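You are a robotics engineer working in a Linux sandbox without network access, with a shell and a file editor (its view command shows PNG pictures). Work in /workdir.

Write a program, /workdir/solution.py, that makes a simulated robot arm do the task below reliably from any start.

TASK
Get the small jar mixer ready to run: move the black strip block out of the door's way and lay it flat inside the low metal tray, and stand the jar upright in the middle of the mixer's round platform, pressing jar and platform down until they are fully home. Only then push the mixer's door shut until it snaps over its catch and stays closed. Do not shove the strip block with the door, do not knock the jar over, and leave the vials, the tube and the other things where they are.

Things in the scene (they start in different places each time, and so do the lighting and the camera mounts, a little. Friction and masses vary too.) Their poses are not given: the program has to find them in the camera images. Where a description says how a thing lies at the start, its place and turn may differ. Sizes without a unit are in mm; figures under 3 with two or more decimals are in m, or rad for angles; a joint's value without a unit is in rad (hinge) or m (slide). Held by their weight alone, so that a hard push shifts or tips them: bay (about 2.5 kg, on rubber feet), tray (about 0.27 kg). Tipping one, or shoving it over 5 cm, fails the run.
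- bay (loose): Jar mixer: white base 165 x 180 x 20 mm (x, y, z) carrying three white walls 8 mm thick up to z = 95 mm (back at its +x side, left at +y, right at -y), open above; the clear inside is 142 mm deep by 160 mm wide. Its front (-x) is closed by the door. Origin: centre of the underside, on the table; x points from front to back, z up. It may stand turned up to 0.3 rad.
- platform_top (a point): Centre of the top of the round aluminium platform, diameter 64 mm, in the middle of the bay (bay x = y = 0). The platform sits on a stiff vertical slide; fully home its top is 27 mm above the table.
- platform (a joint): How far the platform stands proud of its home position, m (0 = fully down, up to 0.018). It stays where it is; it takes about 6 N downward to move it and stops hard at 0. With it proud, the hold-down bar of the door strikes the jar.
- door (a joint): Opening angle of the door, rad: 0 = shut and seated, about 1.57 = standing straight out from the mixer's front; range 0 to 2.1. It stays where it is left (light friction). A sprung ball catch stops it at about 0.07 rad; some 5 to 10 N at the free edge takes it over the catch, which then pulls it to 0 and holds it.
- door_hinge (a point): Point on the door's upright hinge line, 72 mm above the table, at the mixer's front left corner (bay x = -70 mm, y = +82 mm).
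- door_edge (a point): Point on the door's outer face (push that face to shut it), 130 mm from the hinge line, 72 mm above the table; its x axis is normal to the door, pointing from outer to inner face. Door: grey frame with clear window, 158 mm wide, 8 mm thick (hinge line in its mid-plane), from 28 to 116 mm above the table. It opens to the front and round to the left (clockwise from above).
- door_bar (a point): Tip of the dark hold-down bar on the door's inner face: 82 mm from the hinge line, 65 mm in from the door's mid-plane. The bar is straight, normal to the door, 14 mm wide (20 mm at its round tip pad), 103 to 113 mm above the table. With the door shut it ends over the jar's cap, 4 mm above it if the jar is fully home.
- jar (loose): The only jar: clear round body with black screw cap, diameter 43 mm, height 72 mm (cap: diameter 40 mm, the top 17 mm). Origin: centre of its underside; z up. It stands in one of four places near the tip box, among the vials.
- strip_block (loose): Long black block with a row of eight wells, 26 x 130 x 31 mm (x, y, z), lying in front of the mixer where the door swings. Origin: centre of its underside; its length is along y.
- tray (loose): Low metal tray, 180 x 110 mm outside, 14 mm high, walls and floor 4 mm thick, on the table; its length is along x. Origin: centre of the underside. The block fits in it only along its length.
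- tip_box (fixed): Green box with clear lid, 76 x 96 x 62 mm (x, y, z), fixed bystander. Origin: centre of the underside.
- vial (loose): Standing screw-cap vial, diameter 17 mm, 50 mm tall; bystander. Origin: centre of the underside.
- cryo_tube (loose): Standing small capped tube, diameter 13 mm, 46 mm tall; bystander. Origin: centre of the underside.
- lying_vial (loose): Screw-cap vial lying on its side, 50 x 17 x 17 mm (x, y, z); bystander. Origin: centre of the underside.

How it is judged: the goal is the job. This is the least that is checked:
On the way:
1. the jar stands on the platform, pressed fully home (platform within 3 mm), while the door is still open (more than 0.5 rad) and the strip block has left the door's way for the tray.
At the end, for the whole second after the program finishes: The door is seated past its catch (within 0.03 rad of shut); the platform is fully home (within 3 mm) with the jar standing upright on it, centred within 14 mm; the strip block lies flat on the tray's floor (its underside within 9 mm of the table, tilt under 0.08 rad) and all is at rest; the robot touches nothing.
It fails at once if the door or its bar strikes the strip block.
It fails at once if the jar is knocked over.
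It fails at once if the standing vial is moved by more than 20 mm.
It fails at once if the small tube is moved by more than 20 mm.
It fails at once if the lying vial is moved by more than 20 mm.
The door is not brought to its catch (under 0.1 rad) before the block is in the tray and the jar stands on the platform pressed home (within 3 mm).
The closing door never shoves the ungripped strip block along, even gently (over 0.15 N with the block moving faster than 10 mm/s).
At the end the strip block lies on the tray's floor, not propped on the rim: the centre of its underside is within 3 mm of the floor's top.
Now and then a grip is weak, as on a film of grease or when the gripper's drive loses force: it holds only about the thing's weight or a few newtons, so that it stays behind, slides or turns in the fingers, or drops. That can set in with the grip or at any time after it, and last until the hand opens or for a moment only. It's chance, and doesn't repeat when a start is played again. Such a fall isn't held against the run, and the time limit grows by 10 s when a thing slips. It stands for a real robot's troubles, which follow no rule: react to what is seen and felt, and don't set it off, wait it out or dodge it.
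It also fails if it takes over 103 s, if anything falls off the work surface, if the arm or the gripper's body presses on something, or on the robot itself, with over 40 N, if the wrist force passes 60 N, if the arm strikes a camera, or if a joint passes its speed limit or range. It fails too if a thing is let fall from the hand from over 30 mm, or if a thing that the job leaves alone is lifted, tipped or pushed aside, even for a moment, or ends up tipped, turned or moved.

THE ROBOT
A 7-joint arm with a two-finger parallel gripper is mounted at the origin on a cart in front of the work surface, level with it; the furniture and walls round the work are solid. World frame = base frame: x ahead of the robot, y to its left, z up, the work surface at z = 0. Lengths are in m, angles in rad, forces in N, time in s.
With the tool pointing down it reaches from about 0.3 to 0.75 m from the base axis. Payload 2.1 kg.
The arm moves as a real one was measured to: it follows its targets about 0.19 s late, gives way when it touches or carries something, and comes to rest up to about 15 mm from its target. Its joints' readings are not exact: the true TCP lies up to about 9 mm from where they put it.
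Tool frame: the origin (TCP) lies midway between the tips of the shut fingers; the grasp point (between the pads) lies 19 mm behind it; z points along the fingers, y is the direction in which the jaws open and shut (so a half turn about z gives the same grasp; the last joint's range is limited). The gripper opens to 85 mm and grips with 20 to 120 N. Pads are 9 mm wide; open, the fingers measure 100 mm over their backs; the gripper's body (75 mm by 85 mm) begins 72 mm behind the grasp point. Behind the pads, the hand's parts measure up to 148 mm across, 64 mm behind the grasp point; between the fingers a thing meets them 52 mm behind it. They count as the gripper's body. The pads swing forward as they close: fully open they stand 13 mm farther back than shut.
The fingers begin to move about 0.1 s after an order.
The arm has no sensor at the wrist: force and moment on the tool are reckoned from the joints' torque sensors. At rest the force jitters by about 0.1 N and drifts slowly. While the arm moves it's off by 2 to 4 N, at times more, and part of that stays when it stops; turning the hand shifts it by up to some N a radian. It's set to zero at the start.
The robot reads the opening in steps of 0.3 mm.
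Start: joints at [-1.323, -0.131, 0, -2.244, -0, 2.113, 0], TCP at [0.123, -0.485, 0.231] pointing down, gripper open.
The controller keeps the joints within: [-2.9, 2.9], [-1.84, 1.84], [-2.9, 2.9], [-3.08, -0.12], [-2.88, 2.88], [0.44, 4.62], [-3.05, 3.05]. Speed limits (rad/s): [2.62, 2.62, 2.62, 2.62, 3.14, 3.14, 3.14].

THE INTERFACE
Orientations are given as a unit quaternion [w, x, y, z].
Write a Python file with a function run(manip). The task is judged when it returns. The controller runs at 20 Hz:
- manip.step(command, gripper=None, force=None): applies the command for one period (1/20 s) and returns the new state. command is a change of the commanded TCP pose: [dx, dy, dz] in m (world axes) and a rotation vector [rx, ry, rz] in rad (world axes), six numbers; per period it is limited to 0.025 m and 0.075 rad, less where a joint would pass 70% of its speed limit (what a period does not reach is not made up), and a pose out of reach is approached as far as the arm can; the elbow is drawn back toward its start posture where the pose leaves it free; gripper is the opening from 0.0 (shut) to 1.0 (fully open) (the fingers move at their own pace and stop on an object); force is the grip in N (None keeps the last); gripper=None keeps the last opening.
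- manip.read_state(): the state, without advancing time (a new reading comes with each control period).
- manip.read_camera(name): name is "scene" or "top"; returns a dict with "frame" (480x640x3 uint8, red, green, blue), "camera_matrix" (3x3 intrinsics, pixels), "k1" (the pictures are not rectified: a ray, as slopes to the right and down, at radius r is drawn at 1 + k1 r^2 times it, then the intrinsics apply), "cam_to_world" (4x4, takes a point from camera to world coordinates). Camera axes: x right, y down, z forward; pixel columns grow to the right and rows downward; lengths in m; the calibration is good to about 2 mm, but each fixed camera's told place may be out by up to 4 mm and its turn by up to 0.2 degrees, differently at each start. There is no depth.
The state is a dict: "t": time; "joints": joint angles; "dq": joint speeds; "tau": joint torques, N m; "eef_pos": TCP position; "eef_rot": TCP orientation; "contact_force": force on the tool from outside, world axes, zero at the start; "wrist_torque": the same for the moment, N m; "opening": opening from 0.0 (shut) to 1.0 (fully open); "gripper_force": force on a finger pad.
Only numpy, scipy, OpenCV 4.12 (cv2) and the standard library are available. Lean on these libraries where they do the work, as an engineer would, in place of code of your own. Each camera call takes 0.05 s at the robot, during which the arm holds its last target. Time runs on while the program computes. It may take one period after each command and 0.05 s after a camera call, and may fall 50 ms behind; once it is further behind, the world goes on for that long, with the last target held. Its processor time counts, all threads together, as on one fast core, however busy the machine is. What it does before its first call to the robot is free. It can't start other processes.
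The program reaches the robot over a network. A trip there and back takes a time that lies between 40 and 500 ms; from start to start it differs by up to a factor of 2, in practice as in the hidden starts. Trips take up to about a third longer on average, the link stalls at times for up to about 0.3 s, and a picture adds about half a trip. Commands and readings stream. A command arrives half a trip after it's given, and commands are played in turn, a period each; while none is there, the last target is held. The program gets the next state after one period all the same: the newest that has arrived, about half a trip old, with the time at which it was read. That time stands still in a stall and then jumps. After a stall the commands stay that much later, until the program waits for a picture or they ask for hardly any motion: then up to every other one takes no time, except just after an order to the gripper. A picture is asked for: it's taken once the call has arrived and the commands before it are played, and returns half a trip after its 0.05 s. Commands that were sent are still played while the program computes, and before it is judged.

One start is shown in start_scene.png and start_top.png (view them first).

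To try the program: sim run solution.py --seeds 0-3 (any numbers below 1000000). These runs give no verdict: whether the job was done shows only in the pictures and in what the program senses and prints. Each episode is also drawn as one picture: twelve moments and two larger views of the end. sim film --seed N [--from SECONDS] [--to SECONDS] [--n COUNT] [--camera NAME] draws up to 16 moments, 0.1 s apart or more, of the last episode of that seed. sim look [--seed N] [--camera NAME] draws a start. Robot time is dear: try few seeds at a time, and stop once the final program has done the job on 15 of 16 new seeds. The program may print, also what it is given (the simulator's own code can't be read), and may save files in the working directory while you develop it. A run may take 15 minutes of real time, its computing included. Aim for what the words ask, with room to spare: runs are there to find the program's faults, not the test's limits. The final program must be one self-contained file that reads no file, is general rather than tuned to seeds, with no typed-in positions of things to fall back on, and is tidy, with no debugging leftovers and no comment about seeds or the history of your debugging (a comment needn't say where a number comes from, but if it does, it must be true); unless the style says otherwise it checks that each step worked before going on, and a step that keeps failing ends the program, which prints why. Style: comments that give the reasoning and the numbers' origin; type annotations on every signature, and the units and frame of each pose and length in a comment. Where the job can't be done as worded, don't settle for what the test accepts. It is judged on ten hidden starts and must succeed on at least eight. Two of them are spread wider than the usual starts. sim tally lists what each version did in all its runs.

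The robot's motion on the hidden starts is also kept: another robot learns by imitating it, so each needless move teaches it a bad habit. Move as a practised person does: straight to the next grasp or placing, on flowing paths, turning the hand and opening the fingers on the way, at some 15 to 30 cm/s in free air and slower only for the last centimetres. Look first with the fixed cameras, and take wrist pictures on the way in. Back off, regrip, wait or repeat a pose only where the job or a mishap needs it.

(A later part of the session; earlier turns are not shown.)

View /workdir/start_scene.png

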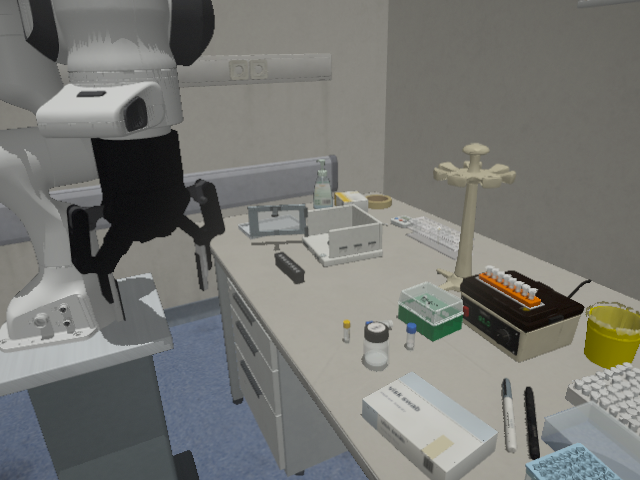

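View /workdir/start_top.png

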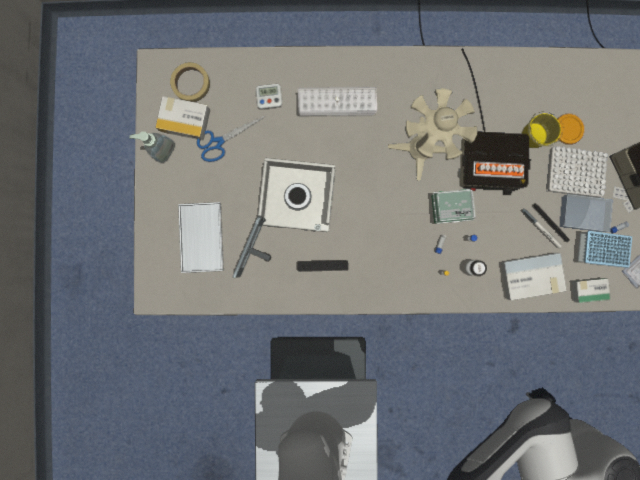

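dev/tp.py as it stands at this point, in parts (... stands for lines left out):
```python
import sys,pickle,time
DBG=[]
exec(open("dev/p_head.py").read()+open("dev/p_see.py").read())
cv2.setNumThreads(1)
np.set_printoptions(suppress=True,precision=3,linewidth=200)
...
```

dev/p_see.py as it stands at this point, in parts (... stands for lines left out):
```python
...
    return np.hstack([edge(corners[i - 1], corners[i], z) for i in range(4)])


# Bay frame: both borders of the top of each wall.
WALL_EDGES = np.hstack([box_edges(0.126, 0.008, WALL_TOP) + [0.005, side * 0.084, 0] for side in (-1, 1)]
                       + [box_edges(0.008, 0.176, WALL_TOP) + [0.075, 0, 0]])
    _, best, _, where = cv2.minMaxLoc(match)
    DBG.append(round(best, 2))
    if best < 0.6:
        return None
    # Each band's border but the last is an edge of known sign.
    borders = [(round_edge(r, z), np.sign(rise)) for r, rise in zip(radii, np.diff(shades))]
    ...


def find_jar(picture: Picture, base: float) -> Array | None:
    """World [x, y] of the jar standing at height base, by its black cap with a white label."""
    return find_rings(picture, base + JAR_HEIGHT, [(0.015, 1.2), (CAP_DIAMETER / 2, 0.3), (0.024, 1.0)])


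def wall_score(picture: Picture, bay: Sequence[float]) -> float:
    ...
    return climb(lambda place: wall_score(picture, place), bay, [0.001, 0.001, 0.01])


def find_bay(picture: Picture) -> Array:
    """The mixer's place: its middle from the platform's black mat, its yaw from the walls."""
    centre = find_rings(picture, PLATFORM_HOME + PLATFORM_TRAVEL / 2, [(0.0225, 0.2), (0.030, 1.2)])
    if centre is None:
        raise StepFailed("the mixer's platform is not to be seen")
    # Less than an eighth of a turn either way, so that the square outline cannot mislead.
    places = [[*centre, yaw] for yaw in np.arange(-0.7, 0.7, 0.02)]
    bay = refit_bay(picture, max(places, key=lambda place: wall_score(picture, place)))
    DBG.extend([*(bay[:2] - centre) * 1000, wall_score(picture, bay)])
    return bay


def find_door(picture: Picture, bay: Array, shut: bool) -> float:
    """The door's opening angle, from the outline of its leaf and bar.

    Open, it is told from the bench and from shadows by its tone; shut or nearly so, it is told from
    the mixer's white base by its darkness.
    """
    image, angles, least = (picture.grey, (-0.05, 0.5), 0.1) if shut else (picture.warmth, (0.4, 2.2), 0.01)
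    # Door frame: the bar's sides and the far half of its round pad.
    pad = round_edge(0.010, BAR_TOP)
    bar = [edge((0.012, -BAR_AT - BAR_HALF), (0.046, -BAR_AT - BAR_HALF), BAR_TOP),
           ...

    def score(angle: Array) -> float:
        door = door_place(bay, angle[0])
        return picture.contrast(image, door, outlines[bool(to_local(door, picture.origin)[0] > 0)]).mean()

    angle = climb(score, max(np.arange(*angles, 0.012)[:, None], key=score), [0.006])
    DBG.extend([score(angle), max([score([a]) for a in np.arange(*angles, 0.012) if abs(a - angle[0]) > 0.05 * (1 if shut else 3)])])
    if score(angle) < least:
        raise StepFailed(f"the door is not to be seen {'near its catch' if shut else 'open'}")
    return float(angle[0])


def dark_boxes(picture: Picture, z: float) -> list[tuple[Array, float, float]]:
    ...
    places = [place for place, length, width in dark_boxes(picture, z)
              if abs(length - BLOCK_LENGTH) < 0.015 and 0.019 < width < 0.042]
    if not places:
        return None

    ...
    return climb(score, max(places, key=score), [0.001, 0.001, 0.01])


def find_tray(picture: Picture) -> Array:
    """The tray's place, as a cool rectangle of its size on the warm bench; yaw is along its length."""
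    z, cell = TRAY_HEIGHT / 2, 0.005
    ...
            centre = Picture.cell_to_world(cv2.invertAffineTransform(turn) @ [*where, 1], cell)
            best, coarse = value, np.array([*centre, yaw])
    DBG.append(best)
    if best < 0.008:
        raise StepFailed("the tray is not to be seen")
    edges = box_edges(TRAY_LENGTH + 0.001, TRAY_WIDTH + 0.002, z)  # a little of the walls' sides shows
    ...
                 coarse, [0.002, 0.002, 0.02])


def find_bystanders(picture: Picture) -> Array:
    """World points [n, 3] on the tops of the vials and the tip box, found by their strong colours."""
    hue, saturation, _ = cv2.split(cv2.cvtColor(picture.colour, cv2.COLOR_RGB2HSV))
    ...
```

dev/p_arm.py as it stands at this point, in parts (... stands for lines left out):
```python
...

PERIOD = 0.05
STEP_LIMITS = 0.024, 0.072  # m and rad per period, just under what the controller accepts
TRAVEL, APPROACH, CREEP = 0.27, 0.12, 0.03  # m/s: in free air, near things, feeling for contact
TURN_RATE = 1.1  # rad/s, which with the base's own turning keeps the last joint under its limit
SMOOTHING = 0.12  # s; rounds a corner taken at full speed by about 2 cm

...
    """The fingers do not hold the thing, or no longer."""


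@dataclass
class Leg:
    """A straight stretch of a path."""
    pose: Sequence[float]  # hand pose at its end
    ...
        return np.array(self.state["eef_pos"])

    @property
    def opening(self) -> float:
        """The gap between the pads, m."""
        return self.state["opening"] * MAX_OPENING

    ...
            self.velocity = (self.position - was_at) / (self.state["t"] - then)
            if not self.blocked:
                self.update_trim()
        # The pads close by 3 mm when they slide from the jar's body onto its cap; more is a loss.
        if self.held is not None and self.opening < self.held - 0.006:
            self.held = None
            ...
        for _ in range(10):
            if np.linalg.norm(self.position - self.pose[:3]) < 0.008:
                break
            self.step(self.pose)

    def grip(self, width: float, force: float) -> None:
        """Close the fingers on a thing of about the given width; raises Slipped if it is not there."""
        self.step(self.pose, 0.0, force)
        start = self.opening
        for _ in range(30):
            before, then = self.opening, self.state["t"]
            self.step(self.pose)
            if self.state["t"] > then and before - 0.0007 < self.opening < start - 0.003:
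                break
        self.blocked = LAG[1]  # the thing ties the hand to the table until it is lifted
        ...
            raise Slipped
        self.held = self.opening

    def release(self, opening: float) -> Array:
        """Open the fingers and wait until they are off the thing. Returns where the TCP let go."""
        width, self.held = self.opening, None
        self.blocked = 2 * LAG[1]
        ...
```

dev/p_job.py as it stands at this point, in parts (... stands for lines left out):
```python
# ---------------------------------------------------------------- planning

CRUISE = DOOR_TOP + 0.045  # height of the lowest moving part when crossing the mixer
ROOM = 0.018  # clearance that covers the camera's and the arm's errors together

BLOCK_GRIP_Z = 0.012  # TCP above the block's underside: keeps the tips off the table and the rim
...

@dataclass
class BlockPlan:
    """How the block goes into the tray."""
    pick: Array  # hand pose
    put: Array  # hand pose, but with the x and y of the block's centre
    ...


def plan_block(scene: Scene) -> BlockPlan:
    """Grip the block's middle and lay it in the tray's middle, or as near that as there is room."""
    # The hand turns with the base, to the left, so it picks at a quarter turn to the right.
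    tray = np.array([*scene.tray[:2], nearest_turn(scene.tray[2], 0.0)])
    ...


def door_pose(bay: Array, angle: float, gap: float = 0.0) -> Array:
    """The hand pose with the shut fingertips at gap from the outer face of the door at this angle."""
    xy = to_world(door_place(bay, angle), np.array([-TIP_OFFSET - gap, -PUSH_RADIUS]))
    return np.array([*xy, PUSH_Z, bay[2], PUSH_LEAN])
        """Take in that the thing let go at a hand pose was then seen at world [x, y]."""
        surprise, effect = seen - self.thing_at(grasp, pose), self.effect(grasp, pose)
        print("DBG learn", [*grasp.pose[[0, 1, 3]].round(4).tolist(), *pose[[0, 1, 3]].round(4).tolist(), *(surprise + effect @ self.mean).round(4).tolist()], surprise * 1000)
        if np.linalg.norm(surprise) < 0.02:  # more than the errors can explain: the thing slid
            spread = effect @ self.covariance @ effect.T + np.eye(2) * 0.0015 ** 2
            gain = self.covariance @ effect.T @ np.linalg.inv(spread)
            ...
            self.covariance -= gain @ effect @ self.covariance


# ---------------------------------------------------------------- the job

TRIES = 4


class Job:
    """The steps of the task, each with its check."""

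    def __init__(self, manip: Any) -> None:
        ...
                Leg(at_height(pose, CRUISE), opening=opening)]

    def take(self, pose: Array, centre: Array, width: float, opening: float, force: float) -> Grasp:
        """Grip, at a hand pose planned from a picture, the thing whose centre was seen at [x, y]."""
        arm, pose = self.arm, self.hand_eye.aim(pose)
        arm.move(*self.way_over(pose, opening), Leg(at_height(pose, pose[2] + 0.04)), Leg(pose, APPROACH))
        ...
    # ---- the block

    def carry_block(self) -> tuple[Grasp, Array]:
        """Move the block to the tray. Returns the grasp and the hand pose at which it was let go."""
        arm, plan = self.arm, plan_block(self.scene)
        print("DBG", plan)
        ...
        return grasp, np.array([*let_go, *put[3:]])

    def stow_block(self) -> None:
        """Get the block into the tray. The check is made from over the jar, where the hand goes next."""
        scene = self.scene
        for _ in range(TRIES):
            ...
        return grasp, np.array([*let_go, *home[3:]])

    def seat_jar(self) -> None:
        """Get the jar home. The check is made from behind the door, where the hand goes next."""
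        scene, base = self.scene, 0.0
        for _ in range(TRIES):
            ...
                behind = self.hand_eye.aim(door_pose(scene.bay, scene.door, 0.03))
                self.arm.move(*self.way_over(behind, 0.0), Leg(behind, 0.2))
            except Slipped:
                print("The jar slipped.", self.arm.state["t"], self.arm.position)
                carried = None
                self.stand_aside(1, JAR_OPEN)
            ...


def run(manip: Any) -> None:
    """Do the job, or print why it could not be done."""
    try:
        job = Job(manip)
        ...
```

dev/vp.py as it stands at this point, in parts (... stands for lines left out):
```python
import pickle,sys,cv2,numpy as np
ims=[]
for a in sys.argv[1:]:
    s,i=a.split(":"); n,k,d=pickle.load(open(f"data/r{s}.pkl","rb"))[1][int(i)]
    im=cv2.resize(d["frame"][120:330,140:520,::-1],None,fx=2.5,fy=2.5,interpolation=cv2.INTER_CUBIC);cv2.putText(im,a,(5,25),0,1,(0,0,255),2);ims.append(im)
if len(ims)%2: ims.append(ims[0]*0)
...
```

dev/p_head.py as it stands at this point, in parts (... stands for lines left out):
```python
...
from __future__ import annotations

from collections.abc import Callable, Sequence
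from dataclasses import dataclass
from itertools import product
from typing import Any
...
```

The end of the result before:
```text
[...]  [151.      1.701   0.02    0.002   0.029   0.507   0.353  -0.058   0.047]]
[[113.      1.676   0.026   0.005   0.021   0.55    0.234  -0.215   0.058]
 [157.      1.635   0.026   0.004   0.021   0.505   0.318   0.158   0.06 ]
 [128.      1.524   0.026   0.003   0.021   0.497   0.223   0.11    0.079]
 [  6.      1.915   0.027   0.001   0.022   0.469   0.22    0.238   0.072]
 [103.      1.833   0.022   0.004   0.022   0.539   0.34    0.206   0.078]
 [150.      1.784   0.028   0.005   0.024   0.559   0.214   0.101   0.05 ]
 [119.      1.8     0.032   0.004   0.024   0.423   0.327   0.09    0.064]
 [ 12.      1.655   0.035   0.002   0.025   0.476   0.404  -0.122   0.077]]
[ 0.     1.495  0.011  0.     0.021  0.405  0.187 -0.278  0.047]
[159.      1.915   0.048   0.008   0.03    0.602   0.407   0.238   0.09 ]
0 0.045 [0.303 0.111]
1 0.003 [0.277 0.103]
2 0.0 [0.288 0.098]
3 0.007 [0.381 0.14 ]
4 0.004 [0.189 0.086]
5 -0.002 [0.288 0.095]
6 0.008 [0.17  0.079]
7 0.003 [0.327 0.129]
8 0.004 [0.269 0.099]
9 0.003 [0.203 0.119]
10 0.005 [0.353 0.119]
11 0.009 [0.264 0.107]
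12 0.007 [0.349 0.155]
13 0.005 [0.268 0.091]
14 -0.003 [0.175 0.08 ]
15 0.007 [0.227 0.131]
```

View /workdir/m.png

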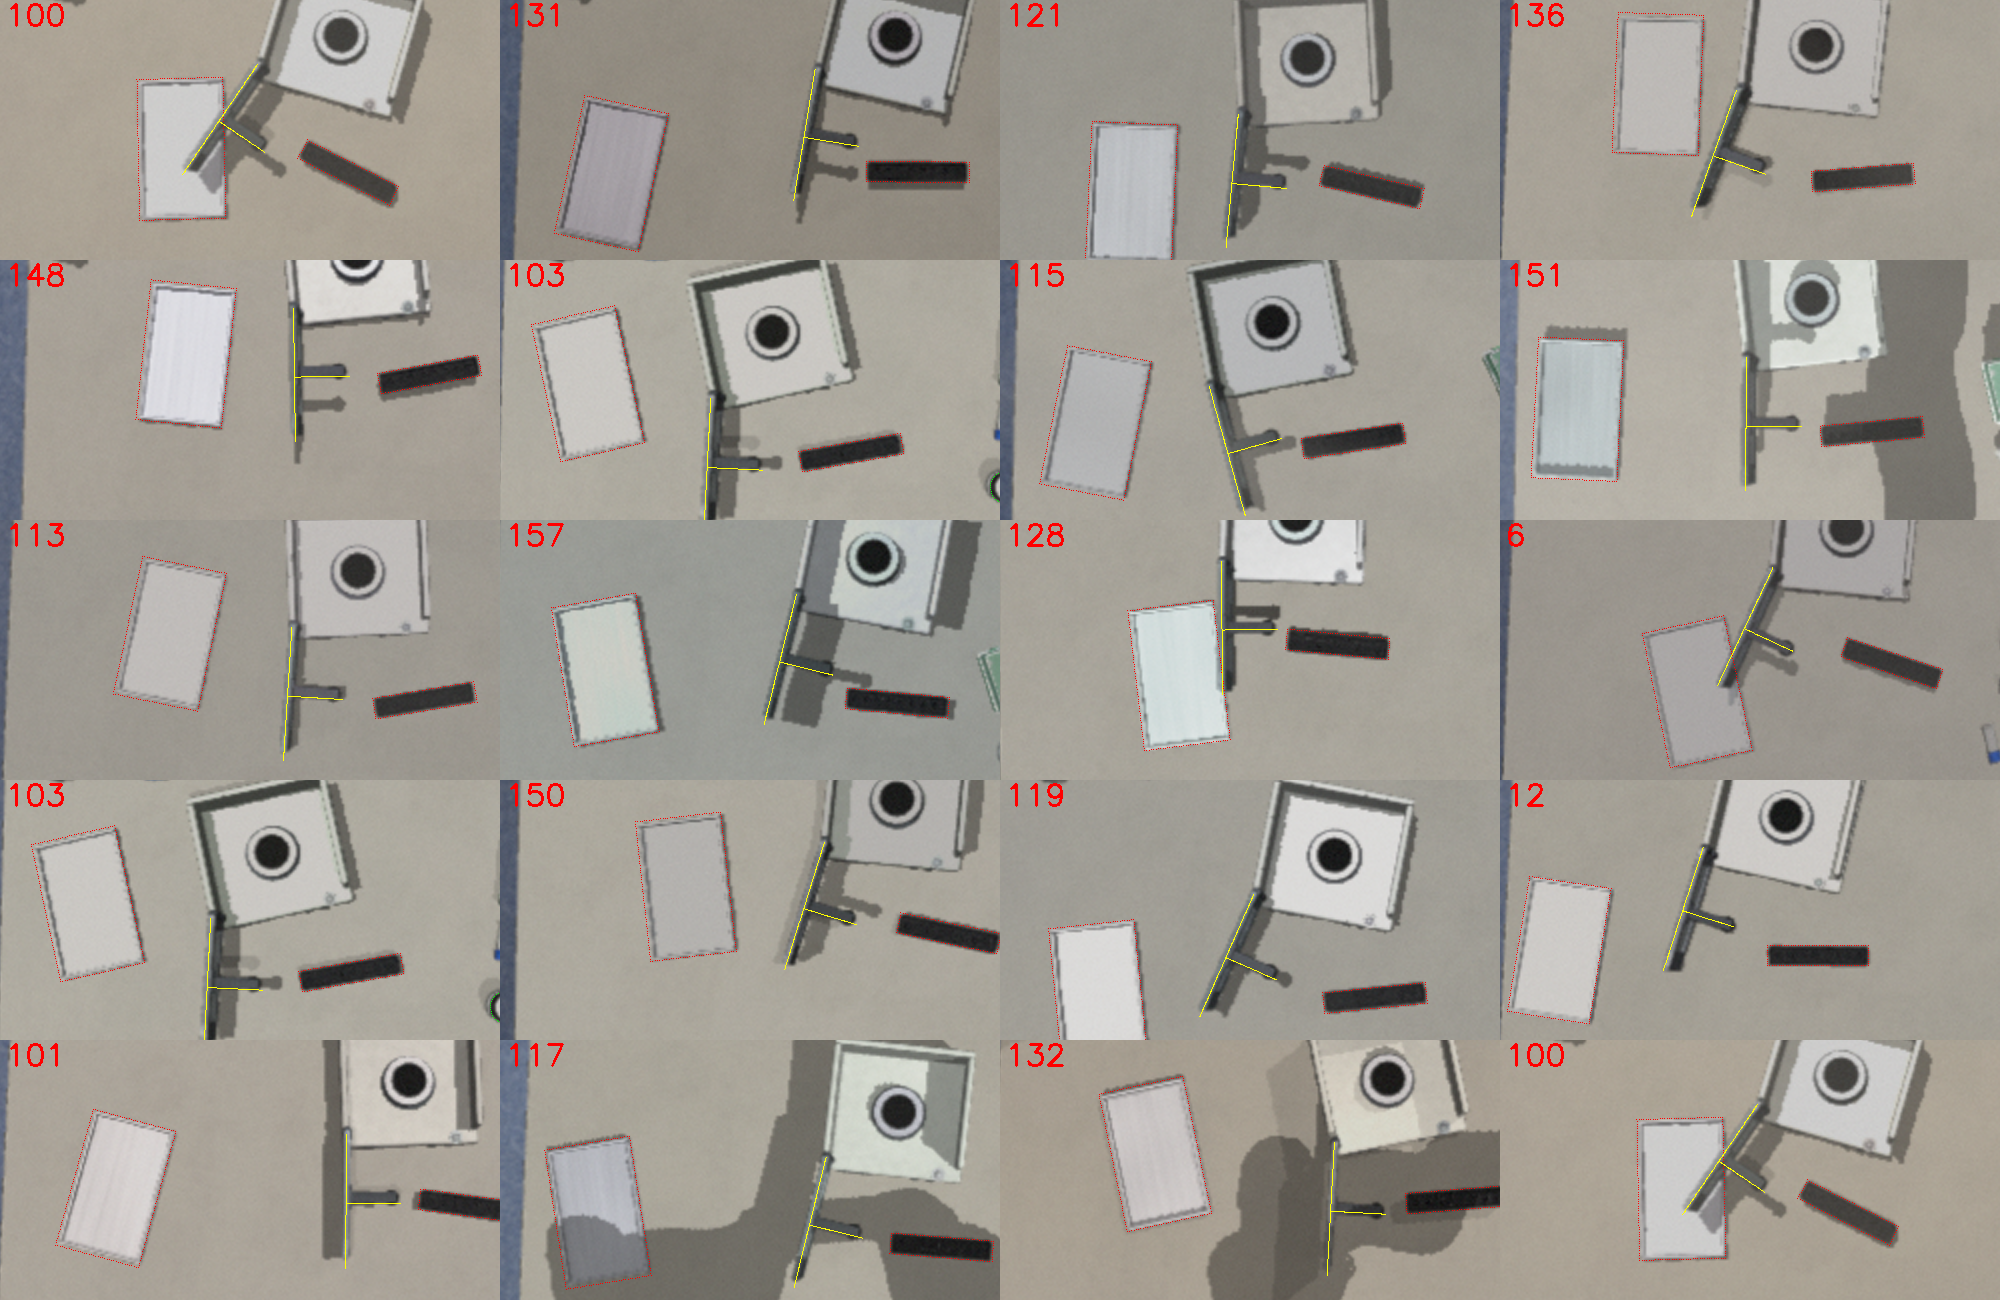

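```bash
cd /workdir; python3 - <<'E'
import re
s=open("dev/p_see.py").read()
s="".join(l for l in s.splitlines(True) if "DBG" not in l)
s=s.replace('''def find_door(picture: Picture, bay: Array, shut: bool) -> float:
    """The door's opening angle, from the outline of its leaf and bar.

    Open, it is told from the bench and from shadows by its tone; shut or nearly so, it is told from
    the mixer's white base by its darkness.
    """
    image, angles, least = (picture.grey, (-0.05, 0.5), 0.1) if shut else (picture.warmth, (0.4, 2.2), 0.01)
''','''def find_door(picture: Picture, bay: Array, shut: bool = False) -> float | None:
    """The door's opening angle, from the outline of its leaf and bar.

    Open, it is told from the bench and from shadows mainly by its tone; shut or nearly so, it is
    told from the mixer's white base by its darkness.
    """
    if shut:
        image, angles, least = picture.grey, np.arange(-0.05, 0.5, 0.012), 0.1
    else:
        image, angles, least = picture.warmth + 0.03 * picture.grey, np.arange(0.4, 2.2, 0.012), 0.008
''').replace("max(np.arange(*angles, 0.012)[:, None], key=score)","max(angles[:, None], key=score)")
s=s.replace('''    if score(angle) < least:
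        raise StepFailed(f"the door is not to be seen {'near its catch' if shut else 'open'}")
    return float(angle[0])
''','''    return float(angle[0]) if score(angle) > least else None
''')
s=s.replace('''        return picture.contrast(image, door, outlines[bool(to_local(door, picture.origin)[0] > 0)]).mean()''','''        outline = outlines[bool(to_local(door, picture.origin)[0] > 0)]
        return picture.contrast(image, door, outline).mean()''')
s=s.replace('''def find_bay(picture: Picture) -> Array:''','''def find_bay(picture: Picture) -> Array | None:''').replace('''        raise StepFailed("the mixer's platform is not to be seen")''','''        return None''')
s=s.replace('''    bay = refit_bay(picture, max(places, key=lambda place: wall_score(picture, place)))
    return bay
''','''    return refit_bay(picture, max(places, key=lambda place: wall_score(picture, place)))
''')
s=s.replace('''    centre = find_rings(picture, PLATFORM_HOME + PLATFORM_TRAVEL / 2, [(0.0225, 0.2), (0.030, 1.2)])
''','''    # The mat's size is measured from the pictures; round it lies the platform's bright border.
    centre = find_rings(picture, PLATFORM_HOME + PLATFORM_TRAVEL / 2, [(0.0225, 0.2), (0.030, 1.2)])
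''')
s=s.replace('''    return find_rings(picture, base + JAR_HEIGHT, [(0.015, 1.2), (CAP_DIAMETER / 2, 0.3), (0.024, 1.0)])
''','''    bands = [(0.015, 1.2), (CAP_DIAMETER / 2, 0.3), (0.024, 1.0)]  # the label's size is measured
    centre = find_rings(picture, base + JAR_HEIGHT, bands)
    return None if centre is None else np.array([*centre, base])
''').replace('"""World [x, y] of the jar standing at height base,','"""World [x, y, z] of the jar standing at height base,')
a=s.index("    if best < 0.008:"); b=s.index("def find_bystanders")
s=s[:a]+'''    return refit_tray(picture, coarse) if best > 0.008 else None


'''+s[b:]
s=s.replace('''def find_tray(picture: Picture) -> Array:''','''def refit_tray(picture: Picture, tray: Array) -> Array:
    """The tray's place, from a guess that is good to a few mm."""
    # A little of the walls' sides shows beyond the outline.
    edges = box_edges(TRAY_LENGTH + 0.001, TRAY_WIDTH + 0.002, TRAY_HEIGHT / 2)
    return climb(lambda place: picture.contrast(picture.warmth, place, edges).clip(-0.05, 0.05).mean(),
                 tray, [0.002, 0.002, 0.02])


def find_tray(picture: Picture) -> Array | None:''')
s=s.replace("# Bay frame: both borders of the top of each wall.","# Bay frame: both borders of the top of each wall, as sized in the description.")
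open("dev/p_see.py","w").write(s)

s=open("dev/p_arm.py").read()
s=s.replace("TURN_RATE = 1.1 ","TURN_RATE = 0.95 ")
s=s.replace('''TRAVEL, APPROACH, CREEP = 0.27, 0.12, 0.03''','''TRAVEL, APPROACH, CREEP = 0.27, 0.12, 0.032''')
a=s.index("    def grip("); b=s.index("    def release")
s=s[:a]+'''    def wait_for_fingers(self, opening: float, force: float | None = None) -> None:
        """Order an opening and hold still until the fingers have moved and stopped."""
        start = self.opening
        self.step(self.pose, opening, force)
        for _ in range(30):
            before, then = self.opening, self.state["t"]
            self.step(self.pose)
            if self.state["t"] > then and abs(self.opening - before) < 0.0007 < abs(self.opening - start):
                break

    def grip(self, width: float, force: float) -> None:
        """Close the fingers on a thing of about the given width; raises Slipped if it is not there."""
        self.wait_for_fingers(0.0, force)
        # The pads give: on firm things the opening reads 2 to 3 mm short.
        if abs(self.opening + 0.0025 - width) > 0.008:
            raise Slipped
        if self.state["gripper_force"] < force / 3:  # felt to be weak before anything is lifted
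            print("The grip is weak; gripping again.")
            self.wait_for_fingers(width + 0.012)
            self.wait_for_fingers(0.0, force)
        self.blocked = LAG[1]  # the thing ties the hand to the table until it is lifted
        self.held = self.opening

'''+s[b:]
s=s.replace('''        """Open the fingers and wait until they are off the thing. Returns where the TCP let go."""''','''        """Open the fingers until they are off the thing. Returns the hand pose, as read, at that time."""''').replace('''            self.step(self.pose)
        return self.position
''','''            self.step(self.pose)
        return self.reached
''').replace('''    @property
    def opening(self)''','''    @property
    def reached(self) -> Array:
        """The hand pose, with the position as read."""
        return np.array([*self.position, *self.pose[3:]])

    @property
    def opening(self)''')
s=s.replace("        # The pads close by 3 mm when they slide from the jar's body onto its cap; more is a loss.","        # The pads would close by 3 mm in sliding from the jar's body onto its cap; twice that is a loss.")
open("dev/p_arm.py","w").write(s)

s=open("dev/p_job.py").read()
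he=s[s.index("@dataclass\nclass Grasp"):s.index("# ---------------------------------------------------------------- the job")]
he="".join(l for l in he.splitlines(True) if "DBG" not in l)
he=he.replace("# more than the errors can explain: the thing slid","# a larger one means that the thing slid")
open("dev/p_he.py","w").write(he)
E
cat > dev/p_plan.py <<'E'
# ---------------------------------------------------------------- planning

ROOM = 0.018  # sideways clearance that covers the camera's and the arm's errors together
HEADROOM = 0.04  # over an obstacle; allows for rounded corners and for a load that has slid down

BLOCK_GRIP_Z = 0.012  # TCP above the block's underside: keeps the tips off the table and the rim
BLOCK_OPEN, BLOCK_RELEASE, BLOCK_FORCE = 0.066, 0.044, 50.0
JAR_GRIP_Z = 0.042  # TCP above the jar's underside: the pads cover the whole height of the cap
JAR_OPEN, JAR_RELEASE, JAR_FORCE = 0.080, 0.066, 60.0
PUSH_RADIUS, PUSH_Z = 0.140, 0.074  # where the fingertips meet the door, from hinge and table
PUSH_LEAN = 0.35  # so that the tips touch, not the knuckles: a push up high could tip the mixer

# An upright box round the TCP, of no upper end: (bottom above the TCP, half size along tool x, along y).
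Box = tuple[float, float, float]
BLOCK_BOX: Box = (-BLOCK_GRIP_Z, BLOCK_LENGTH / 2, BLOCK_WIDTH / 2)
JAR_BOX: Box = (-JAR_GRIP_Z, JAR_DIAMETER / 2, JAR_DIAMETER / 2)


def hand_boxes(opening: float) -> list[Box]:
    """The fingers, their links and the gripper's body; sizes from the description and the pictures."""
    return [(0.0, 0.008, opening / 2 + 0.013), (0.055, 0.020, max(0.064, opening / 2 + 0.032)),
            (0.088, 0.038, 0.043)]


@dataclass
class Scene:
    """What was last seen on the bench, or put there since."""
    bay: Array  # place
    door: float  # opening angle
    tray: Array  # place, yaw along its length
    block: Array  # place, yaw along its length
    jar: Array  # world [x, y, z] of its underside
    bystanders: Array  # world points [n, 3]

    def door_points(self) -> Array:
        """World points [n, 3] along the top of the door and of its bar."""
        leaf = [line((x, 0), (x, -DOOR_WIDTH), DOOR_TOP, 0.008) for x in (-DOOR_HALF, DOOR_HALF)]
        bar = [line((0, y - BAR_AT), (BAR_REACH, y - BAR_AT), BAR_TOP, 0.008) for y in (-0.009, 0.009)]
        return to_world(door_place(self.bay, self.door), np.vstack(leaf + bar))

    def sweep_points(self, down_to: float = 0.0) -> Array:
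        """World points [n, 3] that the door's leaf passes in closing to the given angle."""
        leaf = line((0, -0.04), (0, -DOOR_WIDTH), DOOR_TOP, 0.02)
        return np.vstack([to_world(door_place(self.bay, a), leaf) for a in np.linspace(down_to, self.door, 25)])

    def obstacles(self, block: bool = True, jar: bool = True) -> Array:
        """World points [n, 3] along the tops of the things on the bench, block and jar if asked for."""
        corners = [(-0.066, -0.088), (0.079, -0.088), (0.079, 0.088), (-0.066, 0.088)]  # bay frame
        walls = np.vstack([line(a, b, WALL_TOP, 0.008) for a, b in zip(corners, corners[1:])])
        points = [to_world(self.bay, walls), self.door_points(), self.bystanders]
        if block:
            points.append(to_world(self.block, box_edges(BLOCK_LENGTH, BLOCK_WIDTH, BLOCK_HEIGHT)[1, ::3]))
        if jar:
            points.append(self.jar + round_edge(JAR_DIAMETER / 2, JAR_HEIGHT)[1, ::4])
        return np.vstack(points)

    def in_tray(self) -> Array:
        """The block's place in the tray's frame."""
        return to_local(self.tray, self.block) - [0, 0, self.tray[2]]

    def block_base(self) -> float:
        """Height of the block's underside: the tray's floor if its centre is over the tray."""
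        return TRAY_WALL * float(all(np.abs(self.in_tray()[:2]) < [TRAY_LENGTH / 2, TRAY_WIDTH / 2]))


def offsets(places: Array, points: Array) -> tuple[Array, Array]:
    """Distances [n, m] of world points [m, 3] from places [n, 3], along and across each one's yaw."""
    dx, dy = (points[:, i] - places[:, i, None] for i in (0, 1))
    c, s = heading(places[:, 2, None])
    return np.abs(c * dx + s * dy), np.abs(c * dy - s * dx)


def clearance(places: Array, z: float, boxes: Sequence[Box], points: Array) -> Array:
    """For TCP places [n, 3] at height z, how near the boxes come to the points on a straight way up."""
    near = points[np.linalg.norm(points[:, :2] - places[:, :2].mean(axis=0), axis=1) < 0.2]
    x, y = offsets(places, near)
    gaps = [np.maximum(x - half_x, 0) ** 2 + np.maximum(y - half_y, 0) ** 2
            + np.maximum(z + bottom - near[:, 2], 0) ** 2 for bottom, half_x, half_y in boxes]
    return np.sqrt(np.min(gaps, axis=(0, 2), initial=1.0))


def arch(start: Array, end: Array, boxes: Sequence[Box], points: Array,
         opening: float | None = None) -> list[Leg]:
    """Legs between two hand poses: a low arc, drawn taut over whatever stands in the way."""
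    distance = np.linalg.norm(end[:2] - start[:2])
    share = np.linspace(0, 1, 2 + int(distance / 0.008))
    poses = start + share[:, None] * (end - start)
    poses[:, 2] += min(0.15 * distance, 0.04) * 4 * share * (1 - share)
    x, y = offsets(poses[:, [0, 1, 3]], points)
    for bottom, half_x, half_y in boxes:
        under = (x < half_x + ROOM + 0.007) & (y < half_y + ROOM + 0.007)
        poses[:, 2] = np.maximum(poses[:, 2], (under * (points[:, 2] + HEADROOM - bottom)).max(axis=1))
    corners = [0]  # of the upper hull: from each corner the steepest line to a later pose
    while (i := corners[-1]) < len(poses) - 1:
        corners.append(i + 1 + np.argmax((poses[i + 1:, 2] - poses[i, 2]) / (share[i + 1:] - share[i])))
    # The fingers change their opening only once they are up and clear of what they let go.
    return [Leg(poses[i], opening=opening if n == 1 else None) for n, i in enumerate(corners)] + [Leg(end)]


def along(places: Array, distance: Array) -> Array:
    """Places [n, 3], each moved along its own yaw."""
    return places + np.column_stack([*(heading(places[:, 2]) * distance), np.zeros(len(places))])


def rim_margin(in_tray: Array) -> Array:
    """Least gap between the block and the tray's walls, for block places [..., 3] in the tray's frame."""
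    c, s = np.abs(heading(in_tray[..., 2]))
    extent = np.stack([c * BLOCK_LENGTH + s * BLOCK_WIDTH, s * BLOCK_LENGTH + c * BLOCK_WIDTH], axis=-1) / 2
    inside = np.array([TRAY_LENGTH, TRAY_WIDTH]) / 2 - TRAY_WALL
    return (inside - np.abs(in_tray[..., :2]) - extent).min(axis=-1)


@dataclass
class BlockPlan:
    """How the block goes into the tray."""
    pick: Array  # hand pose
    dodge: Array  # world [x, y] shift on the way up, out from under the door's bar
    laid: Array  # the block's place in the tray; its yaw is the hand's
    room: float  # least clearance on the way


def plan_block(scene: Scene) -> BlockPlan:
    """Grip the block's middle and lay it in the tray's middle, or as near that as there is room."""
    # Of the two equal grasps, take the one from which the hand turns left, as the base does.
    tray = np.array([*scene.tray[:2], nearest_turn(scene.tray[2], 0.0)])
    block = np.array([*scene.block[:2], nearest_turn(scene.block[2], tray[2] - np.pi / 4)])
    # Each option: a place in the tray's frame, and how far from the block's middle it is gripped.
    options = np.array(list(product([-0.008, 0, 0.008], np.linspace(-0.024, 0.024, 7), [-0.15, 0, 0.15],
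                                    np.linspace(-0.036, 0.036, 7))))
    in_tray, grip_at = options[:, :3], options[:, 3]
    laid = to_world(tray, in_tray) + [0, 0, tray[2]]
    picks = along(np.tile(block, (len(options), 1)), grip_at)
    points, z = scene.obstacles(block=False), scene.block_base() + BLOCK_GRIP_Z
    rooms = np.minimum([
        rim_margin(in_tray),
        clearance(picks, z, hand_boxes(BLOCK_OPEN), points),
        clearance(along(laid, grip_at), TRAY_WALL + BLOCK_GRIP_Z, hand_boxes(BLOCK_RELEASE), points),
        clearance(laid, BLOCK_GRIP_Z, [BLOCK_BOX], np.vstack([points, scene.sweep_points()]))], ROOM)
    # The tightest spot decides; the others, and staying near the middles, break the ties.
    best = np.argmax(rooms.min(axis=0) + 0.1 * rooms.sum(axis=0) - np.abs(options) @ [0.1, 0.03, 0.005, 0.05])

    shifts = np.array([[0, 0, 0]] + [[*(r * heading(a)), 0] for r in (0.012, 0.024, 0.04, 0.06)
                                     for a in np.arange(12) * np.pi / 6])
    gaps = np.minimum(clearance(block + shifts, z, [BLOCK_BOX], points),
                      clearance(picks[best] + shifts, z, hand_boxes(BLOCK_WIDTH), points))
    dodge = np.argmax(np.minimum(gaps, 0.025) - 0.15 * np.linalg.norm(shifts, axis=1))
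    return BlockPlan(np.array([*picks[best, :2], z, block[2], 0]), shifts[dodge, :2], laid[best],
                     float(min(rooms[:, best].min(), gaps[dodge])))


def plan_door_nudge(scene: Scene) -> float | None:
    """A door angle that leaves more room over the tray, if one is needed and is safe for the block."""
    best, room = None, plan_block(scene).room
    for angle in scene.door - np.array([0.2, 0.35, 0.5]):
        if room > 0.6 * ROOM:
            break
        to_block = clearance(scene.block[None], BLOCK_GRIP_Z, [BLOCK_BOX], scene.sweep_points(angle))[0]
        if to_block > 0.035 and (new_room := plan_block(replace(scene, door=angle)).room) > room + 0.003:
            best, room = float(angle), new_room
    return best


def plan_jar_grip(scene: Scene) -> Array:
    """The hand pose on the jar, turned no further than its neighbours demand."""
    yaws, z = np.linspace(-1.5, 1.5, 31), scene.jar[2] + JAR_GRIP_Z
    places = np.column_stack([np.tile(scene.jar[:2], (len(yaws), 1)), yaws])
    gaps = clearance(places, z, hand_boxes(JAR_OPEN), scene.obstacles(jar=False))
    return np.array([*scene.jar[:2], z, yaws[np.argmax(np.minimum(gaps, 0.022) - 0.005 * np.abs(yaws))], 0])


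def door_pose(bay: Array, angle: float, gap: float) -> Array:
    """The hand pose with the shut fingertips at gap from the outer face of the door at this angle."""
    half_pad = 0.0045
    xy = to_world(door_place(bay, angle), np.array([-DOOR_HALF - half_pad - gap, -PUSH_RADIUS]))
    return np.array([*xy, PUSH_Z, bay[2], PUSH_LEAN])


E
cat > dev/p_job.py <<'E'
# ---------------------------------------------------------------- the job

TRIES = 4
PRESS_FORCE = 14.0  # over twice what the platform takes, so only its hard stop can resist this
CENTRED = 0.010  # the jar may be 14 mm off; the rest is left for the camera's error
SEATED = 0.025  # rad; the door either rests on its catch, at 0.04 or more, or is pulled to 0


def needed(thing: Any, name: str) -> Any:
    """What a finder returned, unless it found nothing."""
    if thing is None:
        raise StepFailed(f"{name} is not to be seen")
    return thing


class Job:
    """The steps of the task, each with its check."""

    def __init__(self, manip: Any) -> None:
        self.arm, self.hand_eye = Arm(manip), HandEye()
        picture = self.arm.look()
        bay = needed(find_bay(picture), "the mixer")
        self.scene = Scene(bay, needed(find_door(picture, bay), "the open door"),
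                           needed(find_tray(picture), "the tray"), needed(find_block(picture), "the strip block"),
                           needed(find_jar(picture, 0.0), "the jar"), find_bystanders(picture))

    def way_to(self, pose: Array, opening: float) -> list[Leg]:
        """Legs that take the empty hand to a hand pose, setting the fingers on the way."""
        boxes = hand_boxes(max(opening, self.arm.opening))
        return arch(self.arm.pose, pose, boxes, self.scene.obstacles(), opening)

    def take(self, pose: Array, centre: Array, width: float, opening: float, force: float) -> Grasp:
        """Grip, at a hand pose planned from a picture, the thing whose centre was seen at [x, y]."""
        arm, pose = self.arm, self.hand_eye.aim(pose)
        arm.move(*self.way_to(at_height(pose, pose[2] + 0.035), opening), Leg(pose, APPROACH))
        arm.settle()
        arm.grip(width, force)
        return Grasp(arm.reached, float((arm.position[:2] - centre) @ heading(pose[3])))

    def search(self, find: Callable[[Picture], Array | None], side: int, name: str) -> Picture:
        """A picture that shows a lost thing, taken with the arm swung left (+1) or right (-1) of it."""
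        arm = self.arm
        lost_at = np.arctan2(arm.position[1], arm.position[0])
        for way in (side, -side):
            bearing = np.clip(lost_at + 0.75 * way, -1.25, 1.1)
            aside = np.array([*(0.45 * heading(bearing)), DOOR_TOP + 0.06, arm.pose[3], 0])
            # Straight up first: where the thing lies is not known.
            up = at_height(arm.pose, max(arm.pose[2], aside[2]))
            arm.move(Leg(up, opening=MAX_OPENING if arm.opening > 0.02 else None), Leg(aside))
            picture = arm.look()
            if find(picture) is not None:
                return picture
        raise StepFailed(f"{name} was lost from the fingers and is not to be seen")

    # ---- the block

    def carry_block(self) -> tuple[Grasp, Array]:
        """Move the block to the tray. Returns the grasp and the hand pose at which it was let go."""
        arm, scene = self.arm, self.scene
        plan = plan_block(scene)
        grasp = self.take(plan.pick, scene.block[:2], BLOCK_WIDTH, BLOCK_OPEN, BLOCK_FORCE)
        if arm.opening > BLOCK_WIDTH + 0.001:  # on its side it is 5 mm wider
            arm.release(BLOCK_OPEN)
            raise StepFailed("the strip block has fallen on its side, and I cannot roll it back")
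        # The floor's height is counted from where the block stood, less 2 mm to make sure of contact.
        z = grasp.pose[2] - scene.block_base() + TRAY_WALL - 0.002
        put = self.hand_eye.aim_thing(grasp, np.array([*plan.laid[:2], z, plan.laid[2], 0]))
        lifted = arm.pose + [*plan.dodge, 0.04, 0, 0]
        load = (BLOCK_BOX[0], BLOCK_BOX[1] + abs(grasp.beyond), BLOCK_BOX[2])
        arm.move(Leg(lifted, 0.18),
                 *arch(lifted, at_height(put, z + 0.045), [load, *hand_boxes(BLOCK_WIDTH)], scene.obstacles(block=False)),
                 Leg(at_height(put, z + 0.010), APPROACH), Leg(put, APPROACH / 2))
        arm.settle()
        scene.block = plan.laid
        return grasp, arm.release(BLOCK_RELEASE)

    def stow_block(self) -> None:
        """Get the block into the tray. The check is made from over the jar, where the hand goes next."""
        scene = self.scene
        for _ in range(TRIES):
            try:
                carried = self.carry_block()
                over_jar = at_height(plan_jar_grip(scene), JAR_HEIGHT + HEADROOM)
                self.arm.move(*self.way_to(over_jar, JAR_OPEN))
                picture = self.arm.look()
            except Slipped:
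                # It is taken up again even if it fell into the tray: the fingers tell how it lies.
                print("The strip block slipped.")
                carried, picture = None, self.search(find_block, -1, "the strip block")
            scene.block = needed(find_block(picture), "the strip block")
            scene.tray = refit_tray(picture, scene.tray)
            scene.door = find_door(picture, scene.bay) or scene.door
            if carried:
                self.hand_eye.learn(*carried, scene.block[:2])
                margin = rim_margin(scene.in_tray())
                to_door = clearance(scene.block[None], BLOCK_GRIP_Z, [BLOCK_BOX], scene.sweep_points())[0]
                print(f"The strip block lies {margin * 1000:.0f} mm clear of the tray's walls.")
                if margin > 0.002 and to_door > DOOR_HALF + 0.002:
                    return
        raise StepFailed("the strip block would not lie in the tray, out of the door's way")

    # ---- the jar

    def carry_jar(self) -> tuple[Grasp, Array]:
        """Press the jar home on the platform. Returns the grasp and the hand pose at which it was let go."""
        arm, scene = self.arm, self.scene
        grasp = self.take(plan_jar_grip(scene), scene.jar[:2], CAP_DIAMETER, JAR_OPEN, JAR_FORCE)
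        z = grasp.pose[2] - scene.jar[2] + PLATFORM_HOME
        home = self.hand_eye.aim_thing(grasp, np.array([*scene.bay[:2], z, *grasp.pose[3:]]))
        # A hand that sinks further than this without meeting the stop is sliding down the jar. If
        # the jar was taken from the platform, that height is known only to half the platform's travel.
        deepest = z - 0.008 - (PLATFORM_TRAVEL / 2 if scene.jar[2] else 0.0)
        lifted, proud = at_height(arm.pose, arm.pose[2] + 0.025), z + PLATFORM_TRAVEL
        pressed = arm.push(
            Leg(lifted, 0.18),
            *arch(lifted, at_height(home, proud + 0.03), [JAR_BOX, *hand_boxes(CAP_DIAMETER)], scene.obstacles(jar=False)),
            Leg(at_height(home, proud + 0.003), APPROACH), Leg(at_height(home, deepest), CREEP), force=PRESS_FORCE)
        scene.jar = np.array([*scene.bay[:2], PLATFORM_HOME])
        let_go = arm.release(JAR_RELEASE)
        if not pressed:
            raise Slipped
        return grasp, let_go

    def seat_jar(self) -> None:
        """Get the jar home. The check is made from behind the door, where the hand goes next."""
        scene = self.scene
        for _ in range(TRIES):
            try:
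                carried = self.carry_jar()
                self.go_behind_door()
                picture = self.arm.look()
            except Slipped:
                print("The jar slipped.")
                carried, picture = None, self.search(lambda seen: find_jar(seen, 0.0), 1, "the upright jar")
            jar = needed(find_jar(picture, PLATFORM_HOME), "the upright jar")
            off_centre = np.linalg.norm(jar[:2] - scene.bay[:2])
            if carried:
                self.hand_eye.learn(*carried, jar[:2])
                print(f"The jar is pressed home, {off_centre * 1000:.0f} mm from the platform's middle.")
                if off_centre < CENTRED:
                    return
            base = PLATFORM_HOME + PLATFORM_TRAVEL / 2 if off_centre < 0.08 else 0.0
            scene.jar = needed(find_jar(picture, base), "the upright jar")
        raise StepFailed("the jar would not stay home in the platform's middle")

    # ---- the door

    def at_door(self, angle: float, gap: float = 0.0, rise: float = 0.0) -> Array:
        """The hand pose to command for the fingertips at gap from the door and rise above their line."""
        return self.hand_eye.aim(door_pose(self.scene.bay, angle, gap)) + [0, 0, rise, 0, 0]

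    def go_behind_door(self) -> None:
        """Bring the shut fingers down beside the door's outer face."""
        gap, angle = 0.035, self.scene.door
        self.arm.move(*self.way_to(self.at_door(angle, gap, 0.02), 0.0), Leg(self.at_door(angle, gap), 0.18))

    def swing(self, to: float, speed: float) -> list[Leg]:
        """Legs that take the fingertips, and the door with them, round the hinge to an angle."""
        return [Leg(self.at_door(angle), speed) for angle in np.linspace(max(self.scene.door, to), to, 14)]

    def make_room(self) -> None:
        """If the open door hangs over the tray, swing it in a little, stopping well short of the block."""
        angle = plan_door_nudge(self.scene)
        if angle is not None:
            self.go_behind_door()
            self.arm.move(*self.swing(angle, 0.06), Leg(self.at_door(angle, 0.03, 0.05), APPROACH))
            self.scene.door = find_door(self.arm.look(), self.scene.bay) or angle
            print(f"The door hung over the tray; it now stands at {self.scene.door:.2f} rad.")

    def shut_door(self) -> None:
        """Swing the door to its catch, push it over, and draw back out of the camera's view."""
        arm, scene = self.arm, self.scene
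        for _ in range(TRIES):
            # The catch is met at 0.07 rad and takes nearly as much force as slides the whole mixer.
            # So the last push slopes down, loading the mixer's feet, and ends as the catch gives way.
            arm.push(*self.swing(0.12, 0.17), Leg(self.at_door(0.0, -0.012, -0.012), CREEP), force=22.0, give=0.0025)
            arm.move(Leg(self.at_door(0.0, 0.02), 0.18), Leg(self.at_door(0.0, 0.08, 0.05)))
            picture = arm.look()
            scene.bay = refit_bay(picture, scene.bay)
            angle = find_door(picture, scene.bay, shut=True)
            scene.door = needed(find_door(picture, scene.bay) if angle is None else angle, "the door")
            print(f"The door stands at {scene.door:.3f} rad.")
            if scene.door < SEATED:
                return
            if scene.door > 0.2:
                self.go_behind_door()
        raise StepFailed("the door would not snap over its catch")


def run(manip: Any) -> None:
    """Do the job, or print why it could not be done."""
    try:
        job = Job(manip)
        job.make_room()
        job.stow_block()
        job.seat_jar()
        job.shut_door()
    except StepFailed as failure:
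        print(f"Stopped: {failure}.")
E
sed -i 's/import dataclass$/import dataclass, replace/; s/^BASE_TOP, WALL_TOP = .*/WALL_TOP = 0.095/' dev/p_head.py
cat dev/p_head.py dev/p_see.py dev/p_arm.py dev/p_plan.py dev/p_he.py dev/p_job.py > solution.py
cat > dev/go.sh <<'E'
cd /workdir; cat solution.py $2 dev/p_rec.py > dev/dbg.py
sim run dev/dbg.py --seeds $1 | tee -a dev/runs.log | awk '/^seed/{s=$2; sub(":","",s)} /KEY/{system("mv data/k"$2".pkl data/r"s".pkl");next} /printed:|drawn/{next} {print}'
E
cat > dev/tj.py <<'E'
import pickle,sys,numpy as np,cv2
ims=[]
for s in sys.argv[1:]:
    log,pics=pickle.load(open(f"data/r{s}.pkl","rb"));P=np.array([l[2]["eef_pos"] for l in log]);T=np.array([l[2]["t"] for l in log]);F=np.array([l[2]["contact_force"] for l in log]);G=np.array([l[2]["gripper_force"] for l in log]);O=np.array([l[2]["opening"] for l in log])
    im=np.full((420,1900,3),255,np.uint8)
    cv2.polylines(im,[np.int32(np.c_[450-P[:,1]*900,400-P[:,2]*900])],False,(200,0,0));cv2.polylines(im,[np.int32(np.c_[450-P[:,1]*900,400-(P[:,0]-.3)*900])],False,(200,200,200))
    k=np.r_[True,np.diff(T)>0];v=np.linalg.norm(np.gradient(P[k],T[k],axis=0),axis=1);sc=1000/T[-1]
    for y,t,c in ((v*1000,T[k],(0,0,0)),(np.linalg.norm(F-F[0],axis=1)*8,T,(0,0,255)),(G*2,T,(0,160,0)),(O*100,T,(255,150,0))): cv2.polylines(im,[np.int32(np.c_[900+t*sc,400-y])],False,c)
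    cv2.putText(im,f"{s} {T[-1]:.1f}s",(5,25),0,1,(0,0,255),2);ims.append(im)
cv2.imwrite("m.png",np.vstack(ims))
E
bash dev/go.sh 100,6,125,117 || true; python3 dev/tj.py 100 6 125 117
```

```text
seed 100: ran (27.02 s, 0.17 s of it while the program computed)
  peaks (forces smoothed over 0.04 s; joint_speed as a share of its limit): {'wrist_N': 21.4, 'joint_speed': 0.45}
    The strip block lies 14 mm clear of the tray's walls.
    The jar is pressed home, 1 mm from the platform's middle.
    The door stands at 0.007 rad.
seed 6: ran (27.39 s, 0.16 s of it while the program computed)
  peaks (forces smoothed over 0.04 s; joint_speed as a share of its limit): {'wrist_N': 25.49, 'joint_speed': 0.44}
    The strip block lies 9 mm clear of the tray's walls.
    The jar is pressed home, 3 mm from the platform's middle.
    The door stands at 0.006 rad.
seed 125: ran (25.47 s, 0.18 s of it while the program computed)
  peaks (forces smoothed over 0.04 s; joint_speed as a share of its limit): {'wrist_N': 27.39, 'joint_speed': 0.49}
    The strip block lies 11 mm clear of the tray's walls.
    The jar is pressed home, 5 mm from the platform's middle.
    The door stands at 0.010 rad.
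seed 117: ran (26.72 s, 0.17 s of it while the program computed)
  peaks (forces smoothed over 0.04 s; joint_speed as a share of its limit): {'wrist_N': 21.17, 'joint_speed': 0.48}
    The strip block lies 21 mm clear of the tray's walls.
    The jar is pressed home, 6 mm from the platform's middle.
    The door stands at 0.004 rad.
4 run
```

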